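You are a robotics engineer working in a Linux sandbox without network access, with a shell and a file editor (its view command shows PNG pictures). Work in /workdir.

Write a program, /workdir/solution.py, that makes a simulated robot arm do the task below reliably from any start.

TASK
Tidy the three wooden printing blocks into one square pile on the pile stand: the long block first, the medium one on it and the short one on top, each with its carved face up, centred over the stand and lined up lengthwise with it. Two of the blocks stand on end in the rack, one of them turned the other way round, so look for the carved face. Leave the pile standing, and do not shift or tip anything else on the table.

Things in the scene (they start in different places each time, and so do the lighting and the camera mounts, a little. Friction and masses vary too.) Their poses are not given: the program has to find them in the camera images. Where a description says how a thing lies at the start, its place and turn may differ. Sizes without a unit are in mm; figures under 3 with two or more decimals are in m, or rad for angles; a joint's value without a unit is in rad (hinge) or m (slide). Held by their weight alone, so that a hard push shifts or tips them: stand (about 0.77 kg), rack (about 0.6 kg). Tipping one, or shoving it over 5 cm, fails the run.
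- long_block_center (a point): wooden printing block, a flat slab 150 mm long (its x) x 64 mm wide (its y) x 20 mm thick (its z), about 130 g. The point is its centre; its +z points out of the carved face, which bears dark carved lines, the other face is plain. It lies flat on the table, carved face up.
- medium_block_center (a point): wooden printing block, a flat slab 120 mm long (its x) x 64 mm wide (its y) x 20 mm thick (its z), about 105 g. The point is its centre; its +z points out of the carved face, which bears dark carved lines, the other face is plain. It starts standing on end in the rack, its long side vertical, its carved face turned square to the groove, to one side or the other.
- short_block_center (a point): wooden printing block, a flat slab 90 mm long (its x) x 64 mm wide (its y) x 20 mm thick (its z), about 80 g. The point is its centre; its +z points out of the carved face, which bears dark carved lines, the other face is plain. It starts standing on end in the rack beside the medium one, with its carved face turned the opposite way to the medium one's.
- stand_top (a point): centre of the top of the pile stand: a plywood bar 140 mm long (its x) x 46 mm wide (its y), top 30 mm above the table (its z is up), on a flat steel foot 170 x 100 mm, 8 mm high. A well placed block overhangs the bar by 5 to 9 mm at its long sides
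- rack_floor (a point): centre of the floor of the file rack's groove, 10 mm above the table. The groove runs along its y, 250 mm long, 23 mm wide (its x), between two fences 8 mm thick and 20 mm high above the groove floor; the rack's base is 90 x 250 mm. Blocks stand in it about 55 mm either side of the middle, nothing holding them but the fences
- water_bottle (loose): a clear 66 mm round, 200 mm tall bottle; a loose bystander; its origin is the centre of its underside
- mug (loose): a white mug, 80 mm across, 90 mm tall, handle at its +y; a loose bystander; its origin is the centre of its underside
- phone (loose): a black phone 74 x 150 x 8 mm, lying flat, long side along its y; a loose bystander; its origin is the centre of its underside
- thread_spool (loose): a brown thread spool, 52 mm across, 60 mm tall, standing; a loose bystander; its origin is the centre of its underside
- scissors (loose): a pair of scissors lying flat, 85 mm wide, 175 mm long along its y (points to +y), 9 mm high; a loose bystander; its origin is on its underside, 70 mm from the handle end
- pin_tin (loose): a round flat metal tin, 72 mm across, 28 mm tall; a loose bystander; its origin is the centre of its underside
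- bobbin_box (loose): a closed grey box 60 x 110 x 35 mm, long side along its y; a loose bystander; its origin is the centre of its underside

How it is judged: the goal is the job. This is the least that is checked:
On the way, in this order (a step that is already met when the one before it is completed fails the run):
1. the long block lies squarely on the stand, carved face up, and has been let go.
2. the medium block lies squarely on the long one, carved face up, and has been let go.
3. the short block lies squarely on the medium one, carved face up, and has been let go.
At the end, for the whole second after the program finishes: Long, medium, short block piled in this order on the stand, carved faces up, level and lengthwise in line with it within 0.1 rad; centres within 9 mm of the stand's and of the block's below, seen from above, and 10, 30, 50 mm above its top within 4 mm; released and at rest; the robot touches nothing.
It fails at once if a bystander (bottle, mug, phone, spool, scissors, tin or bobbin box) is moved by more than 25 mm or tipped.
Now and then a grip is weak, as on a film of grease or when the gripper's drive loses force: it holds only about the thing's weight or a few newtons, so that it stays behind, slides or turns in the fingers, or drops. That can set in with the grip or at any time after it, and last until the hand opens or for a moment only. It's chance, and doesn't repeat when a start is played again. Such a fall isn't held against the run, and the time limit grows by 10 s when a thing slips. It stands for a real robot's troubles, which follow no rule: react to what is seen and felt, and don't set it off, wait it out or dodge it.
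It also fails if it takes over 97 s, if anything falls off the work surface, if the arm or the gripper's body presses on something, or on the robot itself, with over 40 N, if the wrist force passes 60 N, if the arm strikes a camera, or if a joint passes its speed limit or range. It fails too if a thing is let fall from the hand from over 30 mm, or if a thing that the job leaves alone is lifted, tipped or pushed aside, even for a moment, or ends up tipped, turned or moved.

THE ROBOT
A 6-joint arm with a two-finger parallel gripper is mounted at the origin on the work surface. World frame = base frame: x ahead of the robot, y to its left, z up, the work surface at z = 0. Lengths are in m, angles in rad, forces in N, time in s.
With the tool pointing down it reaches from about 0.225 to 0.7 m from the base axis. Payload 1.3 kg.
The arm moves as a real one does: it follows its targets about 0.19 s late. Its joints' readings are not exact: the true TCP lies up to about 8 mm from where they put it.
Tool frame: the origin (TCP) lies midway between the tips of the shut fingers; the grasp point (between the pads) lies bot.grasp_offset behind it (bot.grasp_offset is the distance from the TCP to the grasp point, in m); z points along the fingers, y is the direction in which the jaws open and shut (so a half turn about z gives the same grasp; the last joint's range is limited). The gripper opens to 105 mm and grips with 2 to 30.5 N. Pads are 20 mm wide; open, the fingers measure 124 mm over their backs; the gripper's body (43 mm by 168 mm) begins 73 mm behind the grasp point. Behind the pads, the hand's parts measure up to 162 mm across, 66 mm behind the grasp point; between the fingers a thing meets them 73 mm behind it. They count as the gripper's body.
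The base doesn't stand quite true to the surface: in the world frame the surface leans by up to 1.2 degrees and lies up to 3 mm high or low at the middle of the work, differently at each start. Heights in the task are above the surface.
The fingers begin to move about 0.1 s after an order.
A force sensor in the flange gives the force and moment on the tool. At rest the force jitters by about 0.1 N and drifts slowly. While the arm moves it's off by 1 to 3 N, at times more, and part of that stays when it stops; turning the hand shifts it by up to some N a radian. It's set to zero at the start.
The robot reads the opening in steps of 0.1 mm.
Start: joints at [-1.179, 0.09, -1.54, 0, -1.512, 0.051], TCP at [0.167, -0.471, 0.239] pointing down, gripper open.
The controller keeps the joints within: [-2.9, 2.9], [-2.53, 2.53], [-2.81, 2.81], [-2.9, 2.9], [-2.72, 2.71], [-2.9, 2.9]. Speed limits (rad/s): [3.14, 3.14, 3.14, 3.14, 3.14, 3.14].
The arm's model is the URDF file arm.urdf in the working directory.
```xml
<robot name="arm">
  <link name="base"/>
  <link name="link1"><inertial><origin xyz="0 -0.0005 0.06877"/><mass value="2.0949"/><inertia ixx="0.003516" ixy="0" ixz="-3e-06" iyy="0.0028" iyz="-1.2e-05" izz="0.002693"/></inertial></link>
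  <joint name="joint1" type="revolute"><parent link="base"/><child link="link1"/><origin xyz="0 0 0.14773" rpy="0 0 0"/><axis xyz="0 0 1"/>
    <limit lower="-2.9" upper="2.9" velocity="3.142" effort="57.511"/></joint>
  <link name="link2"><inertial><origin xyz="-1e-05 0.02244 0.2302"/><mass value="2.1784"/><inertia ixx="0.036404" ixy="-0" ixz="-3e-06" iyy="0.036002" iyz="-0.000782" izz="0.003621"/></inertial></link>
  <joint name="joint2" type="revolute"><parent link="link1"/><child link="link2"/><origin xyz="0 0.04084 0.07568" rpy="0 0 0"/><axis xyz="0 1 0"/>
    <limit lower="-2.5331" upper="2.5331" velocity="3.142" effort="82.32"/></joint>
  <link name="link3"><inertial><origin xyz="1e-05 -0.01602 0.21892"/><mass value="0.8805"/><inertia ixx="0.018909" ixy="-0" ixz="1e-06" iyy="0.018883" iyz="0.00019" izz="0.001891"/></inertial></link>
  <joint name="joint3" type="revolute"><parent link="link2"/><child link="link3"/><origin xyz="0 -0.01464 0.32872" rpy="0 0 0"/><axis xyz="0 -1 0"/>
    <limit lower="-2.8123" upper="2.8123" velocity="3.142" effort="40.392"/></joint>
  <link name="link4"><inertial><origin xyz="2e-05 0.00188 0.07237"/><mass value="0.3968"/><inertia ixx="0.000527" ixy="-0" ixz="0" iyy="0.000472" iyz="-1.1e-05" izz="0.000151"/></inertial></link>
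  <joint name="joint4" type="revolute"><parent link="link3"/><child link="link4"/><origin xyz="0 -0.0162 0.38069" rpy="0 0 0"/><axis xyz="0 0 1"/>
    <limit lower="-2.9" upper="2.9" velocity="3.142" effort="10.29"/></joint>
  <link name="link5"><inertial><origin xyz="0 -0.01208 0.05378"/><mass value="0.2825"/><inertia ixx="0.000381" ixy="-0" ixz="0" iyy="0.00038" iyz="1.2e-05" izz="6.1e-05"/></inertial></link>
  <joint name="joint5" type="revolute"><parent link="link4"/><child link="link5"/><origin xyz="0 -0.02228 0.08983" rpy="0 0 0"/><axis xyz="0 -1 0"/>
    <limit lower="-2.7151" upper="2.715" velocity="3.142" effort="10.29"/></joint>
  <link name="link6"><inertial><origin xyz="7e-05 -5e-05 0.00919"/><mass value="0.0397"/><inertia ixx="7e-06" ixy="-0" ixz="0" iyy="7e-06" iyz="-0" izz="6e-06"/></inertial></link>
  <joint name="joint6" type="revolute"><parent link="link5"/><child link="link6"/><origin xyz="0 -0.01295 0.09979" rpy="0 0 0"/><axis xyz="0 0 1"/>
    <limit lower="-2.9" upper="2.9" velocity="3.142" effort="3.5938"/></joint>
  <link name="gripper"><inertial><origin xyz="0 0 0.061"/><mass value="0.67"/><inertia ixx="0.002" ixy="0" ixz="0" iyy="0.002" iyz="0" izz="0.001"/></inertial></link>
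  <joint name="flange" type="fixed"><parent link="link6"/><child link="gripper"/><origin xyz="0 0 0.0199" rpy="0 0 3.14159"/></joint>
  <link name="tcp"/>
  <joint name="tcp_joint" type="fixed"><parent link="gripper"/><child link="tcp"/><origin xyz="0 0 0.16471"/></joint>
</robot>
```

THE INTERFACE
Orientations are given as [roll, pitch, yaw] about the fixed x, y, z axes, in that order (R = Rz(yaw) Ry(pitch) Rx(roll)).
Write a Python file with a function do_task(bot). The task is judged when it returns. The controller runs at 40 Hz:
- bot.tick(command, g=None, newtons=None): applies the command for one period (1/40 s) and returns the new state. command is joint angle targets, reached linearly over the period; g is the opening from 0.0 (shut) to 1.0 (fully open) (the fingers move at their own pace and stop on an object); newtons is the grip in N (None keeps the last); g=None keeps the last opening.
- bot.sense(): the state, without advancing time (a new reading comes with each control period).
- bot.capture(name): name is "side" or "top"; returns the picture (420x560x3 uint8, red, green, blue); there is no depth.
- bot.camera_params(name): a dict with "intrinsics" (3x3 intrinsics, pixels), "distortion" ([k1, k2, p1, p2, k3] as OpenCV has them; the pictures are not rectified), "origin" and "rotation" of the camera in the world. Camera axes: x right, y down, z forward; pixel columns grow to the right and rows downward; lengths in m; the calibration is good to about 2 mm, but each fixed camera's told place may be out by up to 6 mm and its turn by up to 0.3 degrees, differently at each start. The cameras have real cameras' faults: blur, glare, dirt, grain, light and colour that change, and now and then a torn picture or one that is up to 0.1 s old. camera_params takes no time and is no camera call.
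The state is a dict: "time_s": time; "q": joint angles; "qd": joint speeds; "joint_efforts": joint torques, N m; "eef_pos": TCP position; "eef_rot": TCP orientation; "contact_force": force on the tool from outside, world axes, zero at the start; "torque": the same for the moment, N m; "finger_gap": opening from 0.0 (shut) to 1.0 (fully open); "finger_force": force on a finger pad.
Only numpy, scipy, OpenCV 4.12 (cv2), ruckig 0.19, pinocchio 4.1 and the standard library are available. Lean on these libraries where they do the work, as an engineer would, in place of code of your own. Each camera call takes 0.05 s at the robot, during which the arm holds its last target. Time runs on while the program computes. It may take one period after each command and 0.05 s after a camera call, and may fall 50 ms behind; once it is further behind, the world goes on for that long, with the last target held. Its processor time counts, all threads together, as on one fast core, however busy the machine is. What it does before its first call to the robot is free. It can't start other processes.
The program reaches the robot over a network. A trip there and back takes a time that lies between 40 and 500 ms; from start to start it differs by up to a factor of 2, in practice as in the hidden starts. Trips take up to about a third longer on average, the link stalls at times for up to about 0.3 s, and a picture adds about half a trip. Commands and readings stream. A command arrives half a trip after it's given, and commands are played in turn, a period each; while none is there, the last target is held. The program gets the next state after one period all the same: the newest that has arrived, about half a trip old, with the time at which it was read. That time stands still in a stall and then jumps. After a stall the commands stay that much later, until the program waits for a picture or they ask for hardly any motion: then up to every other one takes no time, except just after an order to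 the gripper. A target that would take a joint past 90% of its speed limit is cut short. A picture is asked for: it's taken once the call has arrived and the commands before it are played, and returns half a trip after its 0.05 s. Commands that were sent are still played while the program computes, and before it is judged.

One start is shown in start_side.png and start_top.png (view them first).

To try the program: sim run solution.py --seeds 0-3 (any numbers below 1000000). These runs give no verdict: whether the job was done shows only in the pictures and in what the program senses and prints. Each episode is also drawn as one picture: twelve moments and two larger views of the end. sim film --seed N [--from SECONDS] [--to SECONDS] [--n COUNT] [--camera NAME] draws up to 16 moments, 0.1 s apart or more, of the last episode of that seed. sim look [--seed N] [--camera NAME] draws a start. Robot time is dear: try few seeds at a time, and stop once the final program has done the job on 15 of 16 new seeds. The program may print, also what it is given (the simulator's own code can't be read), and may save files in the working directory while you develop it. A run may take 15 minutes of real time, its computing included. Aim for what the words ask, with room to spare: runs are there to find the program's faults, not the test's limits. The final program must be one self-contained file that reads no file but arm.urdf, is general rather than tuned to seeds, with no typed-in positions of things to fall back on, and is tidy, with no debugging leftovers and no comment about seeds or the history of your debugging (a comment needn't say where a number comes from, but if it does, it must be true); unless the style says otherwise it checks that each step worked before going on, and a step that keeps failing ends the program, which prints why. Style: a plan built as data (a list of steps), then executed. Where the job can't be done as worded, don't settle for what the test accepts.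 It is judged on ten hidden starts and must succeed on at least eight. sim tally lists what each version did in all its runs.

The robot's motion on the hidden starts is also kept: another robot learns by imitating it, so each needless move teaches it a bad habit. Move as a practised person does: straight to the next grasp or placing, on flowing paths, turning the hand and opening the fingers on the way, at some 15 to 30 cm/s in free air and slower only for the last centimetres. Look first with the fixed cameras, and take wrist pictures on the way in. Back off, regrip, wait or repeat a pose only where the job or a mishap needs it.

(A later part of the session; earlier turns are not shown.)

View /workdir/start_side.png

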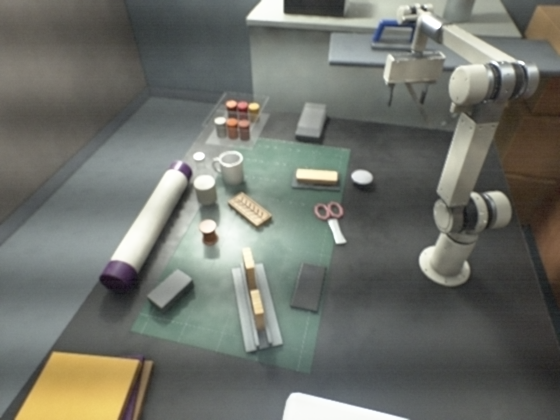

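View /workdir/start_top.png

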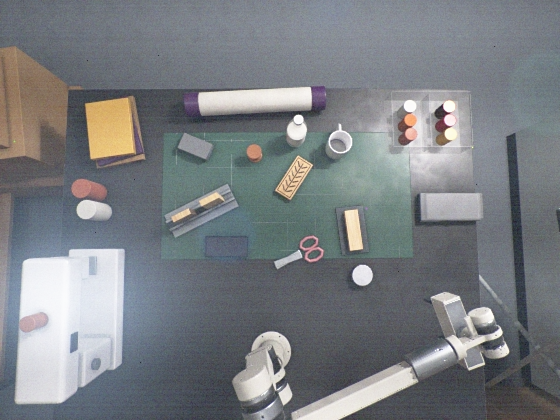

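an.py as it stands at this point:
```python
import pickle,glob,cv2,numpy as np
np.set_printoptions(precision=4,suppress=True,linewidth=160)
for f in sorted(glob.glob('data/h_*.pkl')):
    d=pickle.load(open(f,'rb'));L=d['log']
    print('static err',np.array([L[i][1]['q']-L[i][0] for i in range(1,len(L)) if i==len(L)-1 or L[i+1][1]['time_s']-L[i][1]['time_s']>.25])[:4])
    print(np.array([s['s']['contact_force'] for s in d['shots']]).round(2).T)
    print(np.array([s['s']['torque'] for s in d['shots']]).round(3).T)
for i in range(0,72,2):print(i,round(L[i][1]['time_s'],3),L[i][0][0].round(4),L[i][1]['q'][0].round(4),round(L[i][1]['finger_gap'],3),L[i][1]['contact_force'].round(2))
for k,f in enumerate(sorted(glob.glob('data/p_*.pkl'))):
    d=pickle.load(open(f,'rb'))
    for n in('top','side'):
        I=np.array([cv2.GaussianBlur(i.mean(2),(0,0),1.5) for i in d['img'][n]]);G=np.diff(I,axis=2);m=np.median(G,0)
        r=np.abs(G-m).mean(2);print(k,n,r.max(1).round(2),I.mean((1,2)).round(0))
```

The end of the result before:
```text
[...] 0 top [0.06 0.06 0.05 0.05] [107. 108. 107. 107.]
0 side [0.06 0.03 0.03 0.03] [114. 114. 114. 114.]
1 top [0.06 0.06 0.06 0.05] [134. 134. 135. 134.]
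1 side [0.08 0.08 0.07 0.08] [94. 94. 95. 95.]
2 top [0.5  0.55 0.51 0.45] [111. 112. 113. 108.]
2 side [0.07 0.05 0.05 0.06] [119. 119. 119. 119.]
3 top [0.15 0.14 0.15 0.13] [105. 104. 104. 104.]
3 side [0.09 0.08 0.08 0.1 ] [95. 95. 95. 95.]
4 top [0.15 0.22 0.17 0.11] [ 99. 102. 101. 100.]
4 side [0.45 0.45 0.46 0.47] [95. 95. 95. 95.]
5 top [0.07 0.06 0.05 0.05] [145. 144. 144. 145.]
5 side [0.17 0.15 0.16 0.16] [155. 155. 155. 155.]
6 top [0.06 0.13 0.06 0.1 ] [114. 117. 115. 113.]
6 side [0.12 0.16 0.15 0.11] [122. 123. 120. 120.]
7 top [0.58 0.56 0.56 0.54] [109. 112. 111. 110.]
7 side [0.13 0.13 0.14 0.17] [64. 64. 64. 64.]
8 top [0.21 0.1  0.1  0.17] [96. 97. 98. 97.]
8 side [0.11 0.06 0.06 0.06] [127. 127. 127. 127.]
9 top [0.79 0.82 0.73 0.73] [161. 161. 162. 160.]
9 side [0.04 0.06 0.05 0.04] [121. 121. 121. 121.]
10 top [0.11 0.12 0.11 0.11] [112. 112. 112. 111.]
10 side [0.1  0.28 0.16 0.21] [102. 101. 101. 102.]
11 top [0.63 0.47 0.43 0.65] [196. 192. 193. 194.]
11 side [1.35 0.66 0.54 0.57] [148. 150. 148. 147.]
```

```bash
cd /workdir; mkdir -p src; cat > src/a_model.py <<'E'
"""Pile three printing blocks on the stand, carved faces up.

One Kalman filter holds the poses of the things together with the errors of the cameras, of the
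joint readings and of the table's lean. It is fed with the edges of box models (the gripper's body
among them) found in both cameras. The job is a list of steps, see make_plan().
"""
import itertools
import os
from dataclasses import dataclass

import cv2
import numpy as np
import pinocchio as pin
from scipy.spatial.transform import Rotation

cv2.setNumThreads(1)

DT = 1 / 40
UP = np.array([0.0, 0.0, 1.0])
CAMERAS = ("top", "side")

# Things
LENGTH = {"long": 0.150, "medium": 0.120, "short": 0.090}
WIDTH, THICK = 0.064, 0.020
STAND_TOP = 0.030
RACK_FLOOR, FENCE_TOP, RACK_SLOT = 0.010, 0.030, 0.055

# Hand, in the tool frame
MAX_GAP = 0.105
PAD_HALF_WIDTH, FINGER_THICK = 0.010, 0.0095
BODY_SIZE, BODY_BACK = (0.043, 0.168, 0.073), 0.121


class TaskError(Exception):
    """The job cannot go on."""


def pose(position=(0, 0, 0), rotation=None):
    return pin.SE3(np.eye(3) if rotation is None else np.array(rotation, float), np.array(position, float))


def turn(axis, angle):
    return pin.exp3(angle * np.eye(3)["xyz".index(axis)])


def transform(T, points):
    return points @ T.rotation.T + T.translation


def box(size, centre=(0, 0, 0)):
    """An axis-aligned box as (centre, half size)."""
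    return np.array(centre, float), np.array(size, float) / 2


# ---------------------------------------------------------------------------------------------
# Kinematics

class Arm:
    """The URDF model, with spheres that cover the links."""

    def __init__(self):
        self.model = pin.buildModelFromUrdf("arm.urdf" if os.path.exists("arm.urdf") else
                                            os.path.join(os.path.dirname(__file__), "arm.urdf"))
        self.data = self.model.createData()
        self.tcp = self.model.getFrameId("tcp")
        self.limit = self.model.upperPositionLimit
        self.link_spheres = {
            2: [(0, 0.02, z, 0.055) for z in np.linspace(0, 0.33, 8)],
            3: [(0, -0.016, z, 0.042) for z in np.linspace(0, 0.38, 12)],
            4: [(0, 0, 0.02, 0.040), (0, 0, 0.055, 0.030)],
            5: [(0, y, 0, 0.040) for y in (-0.02, 0.01, 0.04, 0.06)]
               + [(0, -0.013, z, 0.027) for z in (0.04, 0.06, 0.08, 0.10, 0.112)]}
        self.link_spheres = {j: np.array(s) for j, s in self.link_spheres.items()}

    def fk(self, q):
        pin.framesForwardKinematics(self.model, self.data, q)
        return self.data.oMf[self.tcp].copy()

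    def jacobian(self, q, reference=pin.WORLD):
        return pin.computeFrameJacobian(self.model, self.data, q, self.tcp, reference)

    def ik(self, target, seed):
        """The joint angles next to seed that reach target, or None."""
        q = seed.copy()
        for _ in range(40):
            T = self.fk(q)
            error = np.concatenate([target.translation - T.translation, pin.log3(target.rotation @ T.rotation.T)])
            if np.abs(error).max() < 2e-5:
                return q
            J = self.jacobian(q, pin.LOCAL_WORLD_ALIGNED)
            step = np.linalg.solve(J.T @ J + 1e-5 * np.eye(6), J.T @ error)
            q += step * min(1.0, 0.5 / np.abs(step).max())
        return None

    def spheres(self, q, first_joint=2):
        """Rows of (x, y, z, radius) for the links from first_joint on."""
        pin.forwardKinematics(self.model, self.data, q)
        return np.vstack([np.column_stack([transform(self.data.oMi[j], s[:, :3]), s[:, 3]])
                          for j, s in self.link_spheres.items() if j >= first_joint])


def finger_boxes(gap):
    y = (gap + FINGER_THICK) / 2
    return [box((2 * PAD_HALF_WIDTH, FINGER_THICK, 0.085), (0, side * y, -0.0425)) for side in (-1, 1)]


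# ---------------------------------------------------------------------------------------------
# The estimate of the scene

class Frame:
    """A rigid thing: its pose in its parent, its six places in the filter and its boxes."""

    def __init__(self, name, slots, parent, local, boxes):
        self.name, self.slots, self.parent, self.local, self.boxes = name, slots, parent, local, boxes
        self.edges = edge_samples(boxes)
        self.plain_boxes = []          # these hide things and are obstacles, but are not looked for


def edge_samples(boxes, spacing=0.013):
    """Points on the edges of the boxes: position, direction, both faces' normals, edge number."""
    rows, axes = [], np.eye(3)
    for number, ((centre, half), k, a, b) in enumerate(itertools.product(boxes, range(3), (-1, 1), (-1, 1))):
        n1, n2 = a * axes[(k + 1) % 3], b * axes[(k + 2) % 3]
        count = int(2 * half[k] / spacing)
        for s in (np.arange(count) - (count - 1) / 2) * spacing * 0.95:
            rows.append(np.r_[centre + (n1 + n2) * half + s * axes[k], axes[k], n1, n2, number])
    return np.array(rows).reshape(-1, 13)


class Scene:
    """Error-state Kalman filter over the joint offsets and a tree of frames."""

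    def __init__(self, arm):
        self.arm = arm
        self.frames = {}
        self.q = np.zeros(6)           # latest joint readings
        self.offset = np.zeros(6)      # true joint angles minus the readings
        self.cov = np.diag(np.array([0.005, 0.004, 0.004, 0.006, 0.006, 0.008]) ** 2)
        self.cylinders = []            # upright bystanders as (x, y, radius, height)
        self.add("table", None, pose((0.43, 0, 0)), (0, 0, 0.002, 0.01, 0.01, 0))
        self.add("hand", "arm", pose(), HAND_PLAY, [box(BODY_SIZE, (0, 0, -BODY_BACK))])

    def add(self, name, parent, local, sigma, boxes=()):
        n = len(self.cov)
        self.cov = np.pad(self.cov, (0, 6))
        self.frames[name] = Frame(name, np.arange(n, n + 6), parent, local, list(boxes))
        self.reset(name, local, sigma)
        return self.frames[name]

    def world(self, name):
        if name is None:
            return pose()
        if name == "arm":
            return self.arm.fk(self.q + self.offset)
        frame = self.frames[name]
        return self.world(frame.parent) * frame.local

    def relative(self, name, to):
        return self.world(to).actInv(self.world(name))

    def jacobian(self, name):
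        """World twist of a frame per unit of each state."""
        J = np.zeros((6, len(self.cov)))
        while name in self.frames:
            J[:, self.frames[name].slots] = self.world(name).action
            name = self.frames[name].parent
        if name == "arm":
            J[:, :6] = self.arm.jacobian(self.q + self.offset)
        return J

    def relative_jacobian(self, name, to):
        return self.world(name).actionInverse @ (self.jacobian(name) - self.jacobian(to))

    def reset(self, name, local, sigma):
        """Set a frame's pose; where sigma is not None, forget what was known of that axis."""
        frame = self.frames[name]
        frame.local = local
        for slot, s in zip(frame.slots, sigma):
            if s is not None:
                self.cov[slot, :] = self.cov[:, slot] = 0
                self.cov[slot, slot] = s * s

    def loosen(self, name, sigma):
        slots = self.frames[name].slots
        self.cov[slots, slots] += np.square(sigma)

    def reparent(self, name, parent):
        frame = self.frames[name]
        F = np.eye(len(self.cov))
        F[frame.slots] = self.relative_jacobian(name, parent)
        self.cov = F @ self.cov @ F.T
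        frame.local, frame.parent = self.relative(name, parent), parent

    def shift(self, step):
        self.offset = self.offset + step[:6]
        for frame in self.frames.values():
            frame.local = frame.local * pin.exp6(step[frame.slots])

    def solve(self, H, residual, weight):
        """State step and new covariance for measurements H x = residual."""
        HW = H.T * weight
        cov = np.linalg.solve(np.eye(len(self.cov)) + self.cov @ (HW @ H), self.cov)
        return cov @ (HW @ residual), (cov + cov.T) / 2

    def observe_height(self, name, above, height, sigma):
        """Take in that the origin of one frame is at this height in another."""
        T = self.relative(name, above)
        H = T.rotation[2:] @ self.relative_jacobian(name, above)[:3]
        step, self.cov = self.solve(H, np.array([height - T.translation[2]]), np.array([sigma ** -2]))
        self.shift(step)

    def solids(self, skip=()):
        """All boxes as (owner, world pose of the centre, half size)."""
        return [(f.name, self.world(f.name) * pose(centre), half) for f in self.frames.values()
                if f.name not in skip for centre, half in f.boxes + f.plain_boxes]


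HAND_PLAY = (0.0007, 0.0007, 0.0007, 0.002, 0.002, 0.003)
E
cat > src/b_vision.py <<'E'


# ---------------------------------------------------------------------------------------------
# Following edges

REACH = np.arange(-10, 10.01, 0.5)     # pixels across an edge at which the picture is sampled


class Camera:
    def __init__(self, name, params, scene):
        self.name, self.scene = name, scene
        self.K = np.array(params["intrinsics"], float)
        self.distortion = np.array(params["distortion"], float)
        told = pose(params["origin"], Rotation.from_euler("xyz", params["rotation"]).as_matrix())
        scene.add(name, None, told, (0.003,) * 3 + (0.0025,) * 3)

    @property
    def origin(self):
        return self.scene.world(self.name).translation

    def project(self, points):
        p = transform(self.scene.world(self.name).inverse(), points)
        x, y = p[..., 0] / p[..., 2], p[..., 1] / p[..., 2]
        k1, k2, p1, p2, k3 = self.distortion
        r2 = x * x + y * y
        radial = 1 + r2 * (k1 + r2 * (k2 + r2 * k3))
        u = x * radial + 2 * p1 * x * y + p2 * (r2 + 2 * x * x)
        v = y * radial + 2 * p2 * x * y + p1 * (r2 + 2 * y * y)
        return np.stack([self.K[0, 0] * u + self.K[0, 2], self.K[1, 1] * v + self.K[1, 2]], -1)

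    def colours(self, image, points):
        return sample(image, self.project(points))

    def sees(self, points, owners, solids, spheres):
        """Which points no box of another thing, and no link of the arm, hides."""
        origin = self.origin
        rays = points - origin
        seen = np.ones(len(points), bool)
        for owner, T, half in solids:
            start, along = T.actInv(origin), rays @ T.rotation + 1e-12
            size = half - 0.0004
            a, b = (-size - start) / along, (size - start) / along
            enter, leave = np.minimum(a, b).max(1), np.maximum(a, b).min(1)
            seen &= (enter > leave) | (enter > 0.9995)
        length = np.linalg.norm(rays, axis=1)
        centres = spheres[:, :3] - origin
        depth = (rays / length[:, None]) @ centres.T
        hit = ((centres ** 2).sum(1) - depth ** 2 < (spheres[:, 3] + 0.003) ** 2) & (depth < length[:, None])
        return seen & ~hit.any(1)


def sample(image, pixels):
    grid = pixels.reshape(len(pixels), -1, 2).astype(np.float32)
    values = cv2.remap(image, grid, None, cv2.INTER_LINEAR, borderMode=cv2.BORDER_REPLICATE)
    return values.reshape(pixels.shape[:-1] + image.shape[2:])


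def prepare(pictures):
    """One float picture from several of a still scene; the median drops torn ones."""
    stack = np.array(pictures, np.float32)
    if len(stack) == 3:
        return stack.sum(0) - stack.max(0) - stack.min(0)
    return stack.mean(0)


class Edges:
    """The model edges that one camera should see, and the picture's contrast across each."""

    def __init__(self, camera, image, names):
        scene = camera.scene
        parts, owners = [], []
        for number, frame in enumerate(scene.frames.values()):
            if len(frame.edges):
                T, e = scene.world(frame.name), frame.edges
                vectors = (e[:, 3:12].reshape(-1, 3) @ T.rotation.T).reshape(-1, 9)
                parts.append(np.column_stack([transform(T, e[:, :3]), vectors, e[:, 12] + 100 * number]))
                owners += [frame.name] * len(e)
        e, owners = np.vstack(parts), np.array(owners)
        view = camera.origin - e[:, :3]
        keep = ((e[:, 6:9] * view).sum(1) > 0) | ((e[:, 9:12] * view).sum(1) > 0)
        e, owners = e[keep], owners[keep]
        keep = camera.sees(e[:, :3], owners, scene.solids(), scene.arm.spheres(scene.q + scene.offset))
        e, owners = e[keep], owners[keep]

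        pixels = camera.project(e[:, :3])
        slope = np.stack([camera.project(e[:, :3] + 1e-3 * a) - pixels for a in np.eye(3)], -1) / 1e-3
        tangent = np.einsum("nij,nj->ni", slope, e[:, 3:6])
        scale = np.linalg.norm(tangent, axis=1)
        tangent /= scale[:, None]
        normal = tangent[:, ::-1] * (1, -1)

        # Edges that lie next to each other in the picture blur into one in between.
        across = pixels @ normal.T - (pixels * normal).sum(1)
        along = pixels @ tangent.T - (pixels * tangent).sum(1)
        near = ((np.abs(across) < 2.2) & (np.abs(along) < 3.5) & (np.abs(tangent @ tangent.T) > 0.9)
                & (e[:, 12] != e[:, 12:]))
        beside = (across * near).sum(0) / np.maximum(near.sum(0), 1)

        inside = ((pixels > 4) & (pixels < np.array(image.shape[1::-1]) - 5)).all(1)
        keep = np.isin(owners, names) & inside & (scale > 110)
        self.owners, self.points, self.normal = owners[keep], e[keep, :3], normal[keep]
        self.slope = slope[keep]
        self.pixels = pixels[keep] + 0.35 * beside[keep, None] * self.normal
        self.sigma = np.hypot(0.4, 0.7 * beside[keep]) * np.where(near.any(0)[keep], 1.4, 1.0)
        if not keep.any():
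            self.contrast = np.zeros((0, len(REACH)))
            return
        grid = (self.pixels[:, None, None] + REACH[:, None, None] * self.normal[:, None, None]
                + np.linspace(-1.5, 1.5, 4)[:, None] * tangent[keep, None, None])
        profile = sample(image, grid).mean(2)
        self.contrast = np.linalg.norm(np.gradient(profile, 0.5, axis=1), axis=2)

    def rows(self, camera):
        """Change of each edge's place across itself per unit of each state."""
        g = np.einsum("ni,nij->nj", self.normal, self.slope)
        wrench = np.hstack([g, np.cross(self.points, g)])
        H = -wrench @ camera.scene.jacobian(camera.name)
        for name in set(self.owners):
            H[self.owners == name] += wrench[self.owners == name] @ camera.scene.jacobian(name)
        return H

    def evidence(self):
        """How much each place across each edge looks like an edge, from 0 to 1."""
        return self.contrast / (self.contrast + 0.5 * self.contrast.max(1, keepdims=True) + 6)

    def best_shift(self, camera, name):
        """Per sample, the shift that the best-fitting plausible displacement of a thing gives."""
        mine, scene = self.owners == name, camera.scene
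        point, slope = self.points[mine].mean(0), self.slope[mine].mean(0)
        J = slope @ np.hstack([np.eye(3), -pin.skew(point)]) @ (scene.jacobian(name) - scene.jacobian(camera.name))
        spread = J @ scene.cov @ J.T + 0.5 * np.eye(2)
        shifts = np.mgrid[-7:7.1:0.5, -7:7.1:0.5].reshape(2, -1).T
        across = shifts @ self.normal[mine].T
        index = np.rint((across - REACH[0]) * 2).astype(int)
        score = self.evidence()[mine][np.arange(mine.sum()), index].sum(1)
        score -= 0.25 * ((shifts @ np.linalg.inv(spread)) * shifts).sum(1)
        return across[score.argmax()]

    def match(self, expected):
        """Offset of the picture's edge nearest to where it is expected, and its weight."""
        c, rows = self.contrast, np.arange(len(self.contrast))
        peak = np.zeros(c.shape, bool)
        peak[:, 1:-1] = (c[:, 1:-1] >= c[:, :-2]) & (c[:, 1:-1] > c[:, 2:])
        score = peak * np.sqrt(c) * np.exp(-0.5 * ((REACH - expected[:, None]) / 1.0) ** 2)
        k = np.clip(score.argmax(1), 1, len(REACH) - 2)
        left, top, right = c[rows, k - 1], c[rows, k], c[rows, k + 1]
        offset = REACH[k] + 0.25 * np.clip((right - left) / (2 * top - left - right + 1e-6), -1, 1)
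        found = peak[rows, k] & (np.abs(offset - expected) < 2.2)
        return offset, found * top ** 2 / (top ** 2 + 8.0 ** 2) / self.sigma ** 2


def track(scene, cameras, images, names, rounds=3):
    """Update the scene from the edges of the named things; returns each one's share of good edges."""
    moved = np.zeros(len(scene.cov))
    for round_number in range(rounds):
        H, offsets, weights, owners = [], [], [], []
        for camera in cameras:
            edges = Edges(camera, images[camera.name], names)
            expected = np.zeros(len(edges.owners))
            if round_number == 0:
                for name in set(edges.owners):
                    expected[edges.owners == name] = edges.best_shift(camera, name)
            offset, weight = edges.match(expected)
            H.append(edges.rows(camera))
            offsets.append(offset)
            weights.append(weight)
            owners.append(edges.owners)
        H, offsets, weights, owners = (np.concatenate(x) for x in (H, offsets, weights, owners))
        target, robust = offsets + H @ moved, 1.0
        for _ in range(4):
            # Samples on one edge share their errors, so each counts only in part.
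            step, cov = scene.solve(H, target, 0.25 * weights * robust)
            misfit = target - H @ step
            robust = 1 / (1 + (misfit / 0.6) ** 2)
        scene.shift(step - moved)
        moved = step
    scene.cov = cov
    good = (np.abs(misfit) < 0.8) & (weights > 0.3)
    return {name: good[owners == name].mean() if (owners == name).sum() > 3 else 0.0 for name in names}


# ---------------------------------------------------------------------------------------------
# Finding things

CELL = 0.003


def woodness(colours):
    return colours[..., 0] - 0.75 * colours[..., 2] - 0.1 * colours[..., 1]


def greenness(colours):
    return colours[..., 1] - 0.7 * colours[..., 0] - 0.3 * colours[..., 2]


def find_rectangles(camera, feature, height, length, width, count=4):
    """The best places in reach for a level rectangle that is high in feature: (score, table pose)."""
    table, n = camera.scene.world("table"), 400
    middle = (n - 1) / 2
    axis = (np.arange(n) - middle) * CELL
    x, y = np.meshgrid(axis, axis)
    points = transform(table, np.dstack([x, y, np.full_like(x, height)]))
    plan = camera.colours(feature, points)
    radius = np.hypot(points[..., 0], points[..., 1])
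    reachable = ((radius > 0.22) & (radius < 0.70) & (points[..., 0] > 0.1)).astype(np.float32)
    a, b, rim = length / CELL / 2, width / CELL / 2, 3
    found = []
    for degrees in range(0, 180, 5):
        M = cv2.getRotationMatrix2D((middle, middle), degrees, 1)
        turned = cv2.warpAffine(plan, M, (n, n), borderMode=cv2.BORDER_REPLICATE)
        sides = []
        for strip, axis_number, half in ((cv2.blur(turned, (rim, int(2 * b - 2) | 1)), 1, a),
                                         (cv2.blur(turned, (int(2 * a - 2) | 1, rim)), 0, b)):
            inner, outer = round(half - 2), round(half + 2)
            sides += [np.roll(strip, s * inner, axis_number) - np.roll(strip, s * outer, axis_number)
                      for s in (-1, 1)]
        score = (np.minimum.reduce(sides) + 0.05 * sum(sides)) * cv2.warpAffine(reachable, M, (n, n))
        for _ in range(2):
            _, best, _, at = cv2.minMaxLoc(score)
            cv2.circle(score, at, 20, 0, -1)
            place = (cv2.invertAffineTransform(M) @ (*at, 1) - middle) * CELL
            found.append((best, pose((*place, 0), turn("z", np.radians(degrees)))))
    distinct = []
    for score, T in sorted(found, key=lambda f: -f[0]):
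        if all(np.linalg.norm(T.translation - other.translation) > 0.05 for _, other in distinct):
            distinct.append((score, T))
    return distinct[:count]
E
cat > t_hand.py <<'E'
import pickle,glob,sys,time
src=''.join(open(f).read() for f in sorted(glob.glob('src/[ab]_*.py')));exec(src)
np.set_printoptions(precision=2,suppress=True,linewidth=170)
def draw(cam,img,names,z=5,half=50,centre=None):
    e=Edges(cam,img,names);c=(e.pixels.mean(0) if centre is None else centre).astype(int)
    im=cv2.copyMakeBorder(img.clip(0,255).astype(np.uint8),half,half,half,half,0)[c[1]:c[1]+2*half,c[0]:c[0]+2*half,::-1]
    im=cv2.resize(im,None,fx=z,fy=z,interpolation=cv2.INTER_CUBIC)
    for p,s in zip(e.pixels,e.sigma):cv2.circle(im,tuple(((p-c+half+.5)*z).astype(int)),2,(0,0,255) if s<.45 else (255,0,0),-1)
    return im
if __name__=='__main__':
  arm=Arm()
  for k,f in enumerate(sorted(glob.glob('data/h_*.pkl'))):
    d=pickle.load(open(f,'rb'));sc=Scene(arm);cams=[Camera(n,d['cam'][n],sc) for n in CAMERAS];T={n:[] for n in CAMERAS};E={}
    for ps in range(2):
      for s in d['shots']:
        sc.q=s['s']['q'];sc.reset('hand',pose(),HAND_PLAY if ps==0 else (.002,)*3+(.005,)*3);sc.frames['hand'].plain_boxes=finger_boxes(s['s']['finger_gap']*MAX_GAP)
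        ims={n:prepare([s[n]]) for n in CAMERAS};t=time.time();p0=[c.project(sc.world('hand').translation) for c in cams]
        r=track(sc,cams,ims,['hand']);t=time.time()-t
        print(round(r['hand'],2),'px',np.ravel([c.project(sc.world('hand').translation)-p for c,p in zip(cams,p0)]),'play',pin.log6(sc.frames['hand'].local).vector*1e3,'tcp',(sc.world('hand').translation-s['s']['eef_pos'])*1e3,round(t,3))
        if ps==1:
            for c in cams:
                T[c.name].append(draw(c,ims[c.name],['hand']))
                e=Edges(c,ims[c.name],['hand']);o,w=e.match(np.zeros(len(e.owners)))
                g=np.einsum('ni,nij->nj',e.normal,e.slope)@sc.world('hand').rotation;L=transform(sc.world('hand').inverse(),e.points)+(0,0,BODY_BACK)
                face=np.abs(np.abs(L)-np.array(BODY_SIZE)/2)<1e-4
                E.setdefault('A',[]).append(np.hstack([g*face*(L>0),-g*face*(L<0)])*np.sqrt(w)[:,None]*(np.abs(o)<1)[:,None]);E.setdefault('b',[]).append(o*np.sqrt(w))
      print('off',sc.offset*1e3)
    print('grow',np.linalg.lstsq(np.vstack(E['A']),np.concatenate(E['b']))[0]*1e3)
    for n in CAMERAS:cv2.imwrite(f'pics/h{k}_{n}.png',np.vstack([np.hstack(T[n][i:i+4]) for i in range(0,12,4)]))
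E
OMP_NUM_THREADS=1 python3 t_hand.py
```

```text
0.79 px [ 2.61  2.73  2.4  -1.83] play [ 0.06  0.15 -0.21 -0.13 -0.41  0.48] tcp [-3.74 -1.31  2.28] 0.011
0.67 px [0.09 0.4  0.11 0.23] play [-0.01  0.01 -0.03 -0.25 -0.25  0.48] tcp [-2.79 -2.73  1.54] 0.008
0.74 px [-0.08 -0.16 -0.26  0.01] play [ 0.22 -0.21  0.03 -0.37 -0.54  0.85] tcp [-1.4  -3.59  1.25] 0.007
0.83 px [-0.93  1.14  0.62  0.71] play [-1.39 -0.4  -0.6  -0.35  1.58 -0.6 ] tcp [-2.06 -0.39  1.1 ] 0.009
0.74 px [-0.1   1.13  0.91  0.35] play [-1.82 -0.1  -1.01 -0.1   2.11 -0.83] tcp [-3.04 -0.1  -0.05] 0.009
0.68 px [ 0.1  -0.74 -0.78 -0.18] play [ 1.46 -0.38 -1.1  -0.52 -1.71  0.13] tcp [ 0.67 -1.45  2.4 ] 0.008
0.85 px [ 0.29 -0.73 -0.74 -0.48] play [ 1.19  0.19 -0.31  0.31 -1.63  0.58] tcp [ 0.34 -3.77 -0.13] 0.007
0.85 px [ 0.2   0.72  1.4  -0.05] play [-0.65  0.31 -1.31  0.27  0.6  -0.1 ] tcp [-0.91 -1.53  0.47] 0.009
0.56 px [-0.29 -1.68 -2.31  0.01] play [ 2.12  0.18 -2.27  0.26 -2.25  0.39] tcp [ 3.94 -2.45 -0.89] 0.008
0.87 px [ 0.05 -0.32 -0.32 -0.68] play [ 0.25 -0.41 -0.73 -0.29  0.08  0.51] tcp [ 1.93 -4.36 -0.32] 0.008
0.7 px [ 1.86 -0.76 -0.69 -1.88] play [-1.04  0.61 -2.39  0.41  1.26  0.25] tcp [ 2.77 -5.59 -5.52] 0.009
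0.8 px [ 0.17 -0.07  0.1  -0.61] play [ 0.01 -0.07 -0.73  0.35  0.12 -1.11] tcp [ 2.38 -3.55 -4.31] 0.009
off [-3.94 -0.17 -4.39 -9.85  6.21  8.82]
0.79 px [ 0.12 -0.03  0.02 -0.1 ] play [ 0.27 -0.08 -0.27 -0.89 -1.97  1.26] tcp [-4.2  -2.25 -1.4 ] 0.008
0.72 px [ 0.21 -0.    0.04 -0.19] play [ 0.48  0.32 -0.46 -1.23 -2.18  0.92] tcp [-2.85 -4.22 -1.09] 0.008
0.81 px [ 0.04 -0.22 -0.2  -0.11] play [ 0.78 -0.07 -0.2  -0.68 -3.12  2.11] tcp [-0.56 -4.32 -1.4 ] 0.007
0.9 px [-0.53  0.73  0.66  0.66] play [-2.56 -1.08 -0.97  0.02  3.14 -1.48] tcp [-3.46 -1.58 -2.16] 0.009
0.78 px [-0.3   0.91  0.8   0.53] play [-2.92 -0.25 -1.21  0.66  4.98 -3.77] tcp [-6.06 -1.93 -3.4 ] 0.009
0.78 px [ 0.22 -1.19 -1.09 -0.24] play [ 3.22 -0.13 -1.9  -0.38 -3.44  0.39] tcp [ 1.34 -4.77 -1.55] 0.008
0.88 px [-0.09 -0.24 -0.27 -0.03] play [ 0.78 -0.33 -0.17 -0.72 -2.99  2.37] tcp [ 0.76 -4.33 -1.54] 0.007
0.92 px [ 0.11  1.15  1.55 -0.05] play [-1.94 -0.33 -2.93  0.14  2.1   0.31] tcp [-2.28 -2.72 -0.42] 0.009
0.88 px [-0.86 -1.87 -2.55 -0.23] play [ 2.9  -0.54 -5.23  1.19 -4.01  0.91] tcp [ 6.91 -1.75 -0.45] 0.008
0.9 px [-0.4  -0.09 -0.15 -0.27] play [-0.68 -0.41 -1.57  0.11  2.86  0.64] tcp [ 2.34 -3.74 -0.15] 0.008
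0.89 px [ 2.06 -0.39 -0.15 -1.7 ] play [-2.99  0.94 -3.67 -0.64  2.79 -0.96] tcp [ 2.77 -7.71 -6.71] 0.008
0.85 px [ 1.37 -0.04  0.3  -1.31] play [ 0.12  1.69 -2.79  2.28 -0.47 -3.39] tcp [ 2.   -6.4  -5.59] 0.009
off [ -4.05  -0.9   -5.1  -11.26   5.19   9.48]
grow [-0.1   0.13  0.28 -0.09  0.03  0.46]
0.8 px [ 3.22  1.99  2.27 -3.24] play [ 0.05  0.15 -0.3   0.15 -0.2   0.02] tcp [-2.12 -1.92  4.41] 0.013
0.73 px [-0.19  0.32  0.11  0.76] play [-0.14 -0.    0.41  0.16  0.21  0.24] tcp [ 0.67 -1.96  3.07] 0.011
0.93 px [ 0.27 -0.38 -0.34 -0.03] play [ 0.25  0.    0.09 -0.   -0.13  0.58] tcp [ 1.79 -2.36  3.21] 0.011
0.92 px [-0.57  0.83  0.54  0.46] play [-1.15 -0.12 -0.56 -0.17  1.59 -0.44] tcp [ 0.75 -0.05  4.55] 0.012
0.81 px [-0.17  1.05  0.87  0.4 ] play [-1.97 -0.2  -0.9  -0.17  2.49 -0.65] tcp [-0.82 -1.39  3.79] 0.009
0.72 px [ 0.27 -0.86 -0.86 -0.51] play [ 1.51 -0.21 -1.71  0.01 -1.68  0.27] tcp [ 3.24 -1.    4.85] 0.008
0.82 px [ 0.35 -0.9  -1.   -0.38] play [ 1.45  0.17 -0.24  0.27 -1.65  0.52] tcp [ 2.36 -2.15  2.25] 0.007
0.9 px [ 0.48  0.35  0.72 -0.3 ] play [-0.39  0.6  -0.76  0.53  0.97  0.31] tcp [ 0.12 -0.69  3.42] 0.009
0.62 px [-0.16 -1.43 -1.83 -0.19] play [ 1.6   0.31 -1.92  0.36 -1.73  0.26] tcp [ 3.88 -1.59  1.78] 0.009
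0.76 px [ 0.22 -0.81 -0.9  -0.86] play [ 0.69 -1.21 -0.78 -1.23 -0.58  0.9 ] tcp [ 3.74 -3.41  2.45] 0.008
0.7 px [ 2.07 -1.   -0.98 -0.86] play [-1.53  1.09 -1.61  1.44  1.46  0.49] tcp [ 4.43 -5.53 -3.98] 0.01
0.79 px [ 0.22 -0.6  -0.54 -0.16] play [ 0.79  0.24 -0.14  0.28 -0.97 -0.05] tcp [ 4.5  -3.75 -3.78] 0.009
off [-5.31 -5.16 -6.96 -8.59 13.01  3.21]
0.85 px [ 0.28 -0.12 -0.11 -0.41] play [ 0.36 -0.49 -1.33  0.2  -1.11 -0.67] tcp [-3.57 -3.17  0.9 ] 0.009
0.75 px [ 0.05 -0.   -0.02  0.27] play [0.31 0.28 1.42 1.24 0.47 0.14] tcp [-1.66 -5.12 -1.43] 0.008
0.91 px [ 0.04 -0.11 -0.1  -0.01] play [0.34 0.06 0.13 0.24 0.25 1.17] tcp [ 0.65 -4.68 -0.55] 0.007
0.92 px [-0.44  0.79  0.79  0.38] play [-2.32 -0.79 -1.82 -0.66  4.05 -0.56] tcp [-2.44 -2.22  0.71] 0.009
0.77 px [-0.32  0.84  0.76  0.41] play [-2.58 -0.42 -1.44  0.35  5.77 -2.26] tcp [-5.64 -3.85 -0.63] 0.009
0.89 px [ 0.13 -1.29 -1.18 -0.4 ] play [ 2.84 -0.53 -2.83  0.15 -3.21 -1.47] tcp [ 2.79 -4.98 -0.04] 0.009
0.95 px [ 0.04 -0.27 -0.29 -0.02] play [ 0.83  0.08  0.17 -0.26 -1.42 -0.32] tcp [ 2.26 -4.42 -0.86] 0.008
0.9 px [ 0.23  0.89  1.22 -0.25] play [-1.59  0.2  -2.4  -1.25  3.78  1.83] tcp [-1.33 -2.12  1.38] 0.014
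0.82 px [-0.74 -1.81 -2.43 -0.52] play [ 2.21 -0.26 -5.41  2.06 -3.08  0.74] tcp [ 7.49 -1.56  0.81] 0.013
0.85 px [-0.48 -0.4  -0.56 -0.43] play [-0.56 -1.24 -2.06 -0.91 -0.25  0.61] tcp [ 4.3  -2.75  1.96] 0.009
0.9 px [ 1.95 -0.37 -0.12 -0.93] play [-3.53  1.12 -2.82  2.45  2.89  0.82] tcp [ 4.52 -7.63 -5.59] 0.01
0.83 px [ 1.38 -0.45 -0.33 -0.46] play [ 1.16  2.81 -1.62  3.22 -1.91 -0.94] tcp [ 4.61 -6.26 -5.35] 0.01
off [-5.73 -7.32 -8.52 -7.86 13.62  2.5 ]
grow [-0.05  0.04  0.45 -0.01  0.16  0.57]
0.87 px [1.01 2.22 1.45 0.03] play [ 0.01  0.1  -0.08 -0.13 -0.37  0.53] tcp [-3.29 -0.12  0.04] 0.009
0.71 px [ 0.08  0.09 -0.06  0.32] play [ 0.1  -0.11  0.14 -0.19 -0.42  0.44] tcp [-3.16 -1.41 -0.4 ] 0.008
0.87 px [ 0.09 -0.24 -0.19 -0.01] play [ 0.27 -0.16  0.04 -0.25 -0.72  0.71] tcp [-2.65 -2.88 -0.44] 0.007
0.84 px [-0.84  0.64  0.58  0.61] play [-1.26 -0.39 -0.6  -0.46  1.38 -0.34] tcp [-2.99 -0.47 -0.6 ] 0.009
0.72 px [-0.13  1.06  0.83  0.35] play [-1.6  -0.11 -0.78 -0.52  1.33  0.46] tcp [-3.92  0.07 -2.47] 0.009
0.7 px [ 0.08 -0.9  -0.86 -0.33] play [ 1.63 -0.43 -1.51 -0.2  -1.86  0.11] tcp [-0.48 -1.15  1.19] 0.008
0.83 px [ 0.4  -0.53 -0.5  -0.45] play [ 0.91  0.38 -0.25  0.56 -1.31  0.21] tcp [-1.47 -3.95 -1.82] 0.007
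0.86 px [-0.2   0.76  1.53  0.1 ] play [-0.71  0.29 -1.6   0.19  1.4   0.39] tcp [-1.58 -2.4  -0.64] 0.01
0.54 px [-0.15 -2.11 -2.63 -0.38] play [ 2.45  0.58 -2.75  0.67 -2.6   0.28] tcp [ 4.17 -3.56 -1.06] 0.008
0.86 px [ 0.1  -0.35 -0.34 -0.46] play [ 0.46 -0.49 -0.5  -0.5  -0.59 -0.35] tcp [ 1.29 -5.23 -1.58] 0.008
0.72 px [ 2.15 -0.75 -0.47 -2.09] play [-1.07  0.55 -2.87  0.38  1.05  0.07] tcp [ 2.97 -6.52 -5.63] 0.009
0.74 px [ 0.35  0.03  0.23 -0.58] play [-0.1   0.11 -0.85  0.58 -0.06  0.22] tcp [ 2.42 -4.2  -5.18] 0.009
off [-5.86  0.04 -6.68 -7.5   5.87 10.71]
0.91 px [ 0.11  0.17  0.16 -0.11] play [ 0.06  0.29 -0.4  -1.4  -2.02  0.71] tcp [-5.29 -1.49 -2.5 ] 0.008
0.74 px [ 0.12 -0.07 -0.06  0.05] play [ 0.57  0.12  0.52 -0.37 -2.42  0.5 ] tcp [-3.93 -3.8  -3.26] 0.007
0.89 px [ 0.03 -0.15 -0.15 -0.01] play [ 0.61 -0.05  0.15 -0.53 -3.23  1.08] tcp [-2.02 -4.31 -2.93] 0.007
0.9 px [-0.61  0.74  0.69  0.58] play [-2.45 -1.32 -1.56 -1.29  4.   -0.97] tcp [-4.77 -1.58 -3.15] 0.009
0.75 px [-0.29  0.93  0.8   0.53] play [-2.95 -0.16 -1.18 -2.14  2.45 -0.5 ] tcp [-7.18 -1.92 -4.88] 0.009
0.86 px [ 0.04 -1.29 -1.19 -0.25] play [ 3.14 -0.78 -2.35  1.16 -2.85 -0.5 ] tcp [ 0.53 -3.97 -2.2 ] 0.008
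0.85 px [ 0.08 -0.15 -0.16  0.06] play [ 0.54  0.18  0.52 -0.27 -3.    0.27] tcp [-0.48 -4.94 -3.64] 0.007
0.93 px [-0.2   1.2   1.59 -0.06] play [-1.5  -0.8  -3.63  0.44  5.21  1.81] tcp [-2.99 -3.43 -1.29] 0.009
0.86 px [-0.58 -1.79 -2.32 -0.22] play [ 3.11 -0.09 -4.56  0.83 -4.43  0.78] tcp [ 6.38 -2.9  -1.72] 0.008
0.82 px [-0.57 -0.17 -0.26 -0.03] play [-1.01 -0.73 -1.52  0.   -0.91 -0.39] tcp [ 1.97 -3.8  -1.25] 0.009
0.86 px [ 2.2  -0.31 -0.05 -1.71] play [-3.16  0.82 -3.91 -0.34  2.14 -0.16] tcp [ 3.08 -8.44 -7.16] 0.009
0.73 px [ 1.68  0.    0.28 -1.05] play [ 0.04  2.74 -2.72  2.8  -0.53 -1.4 ] tcp [ 2.36 -7.2  -7.16] 0.009
off [-6.15 -1.13 -7.71 -8.26  6.13 11.19]
grow [-0.03  0.15  0.43 -0.15  0.06  0.67]
```

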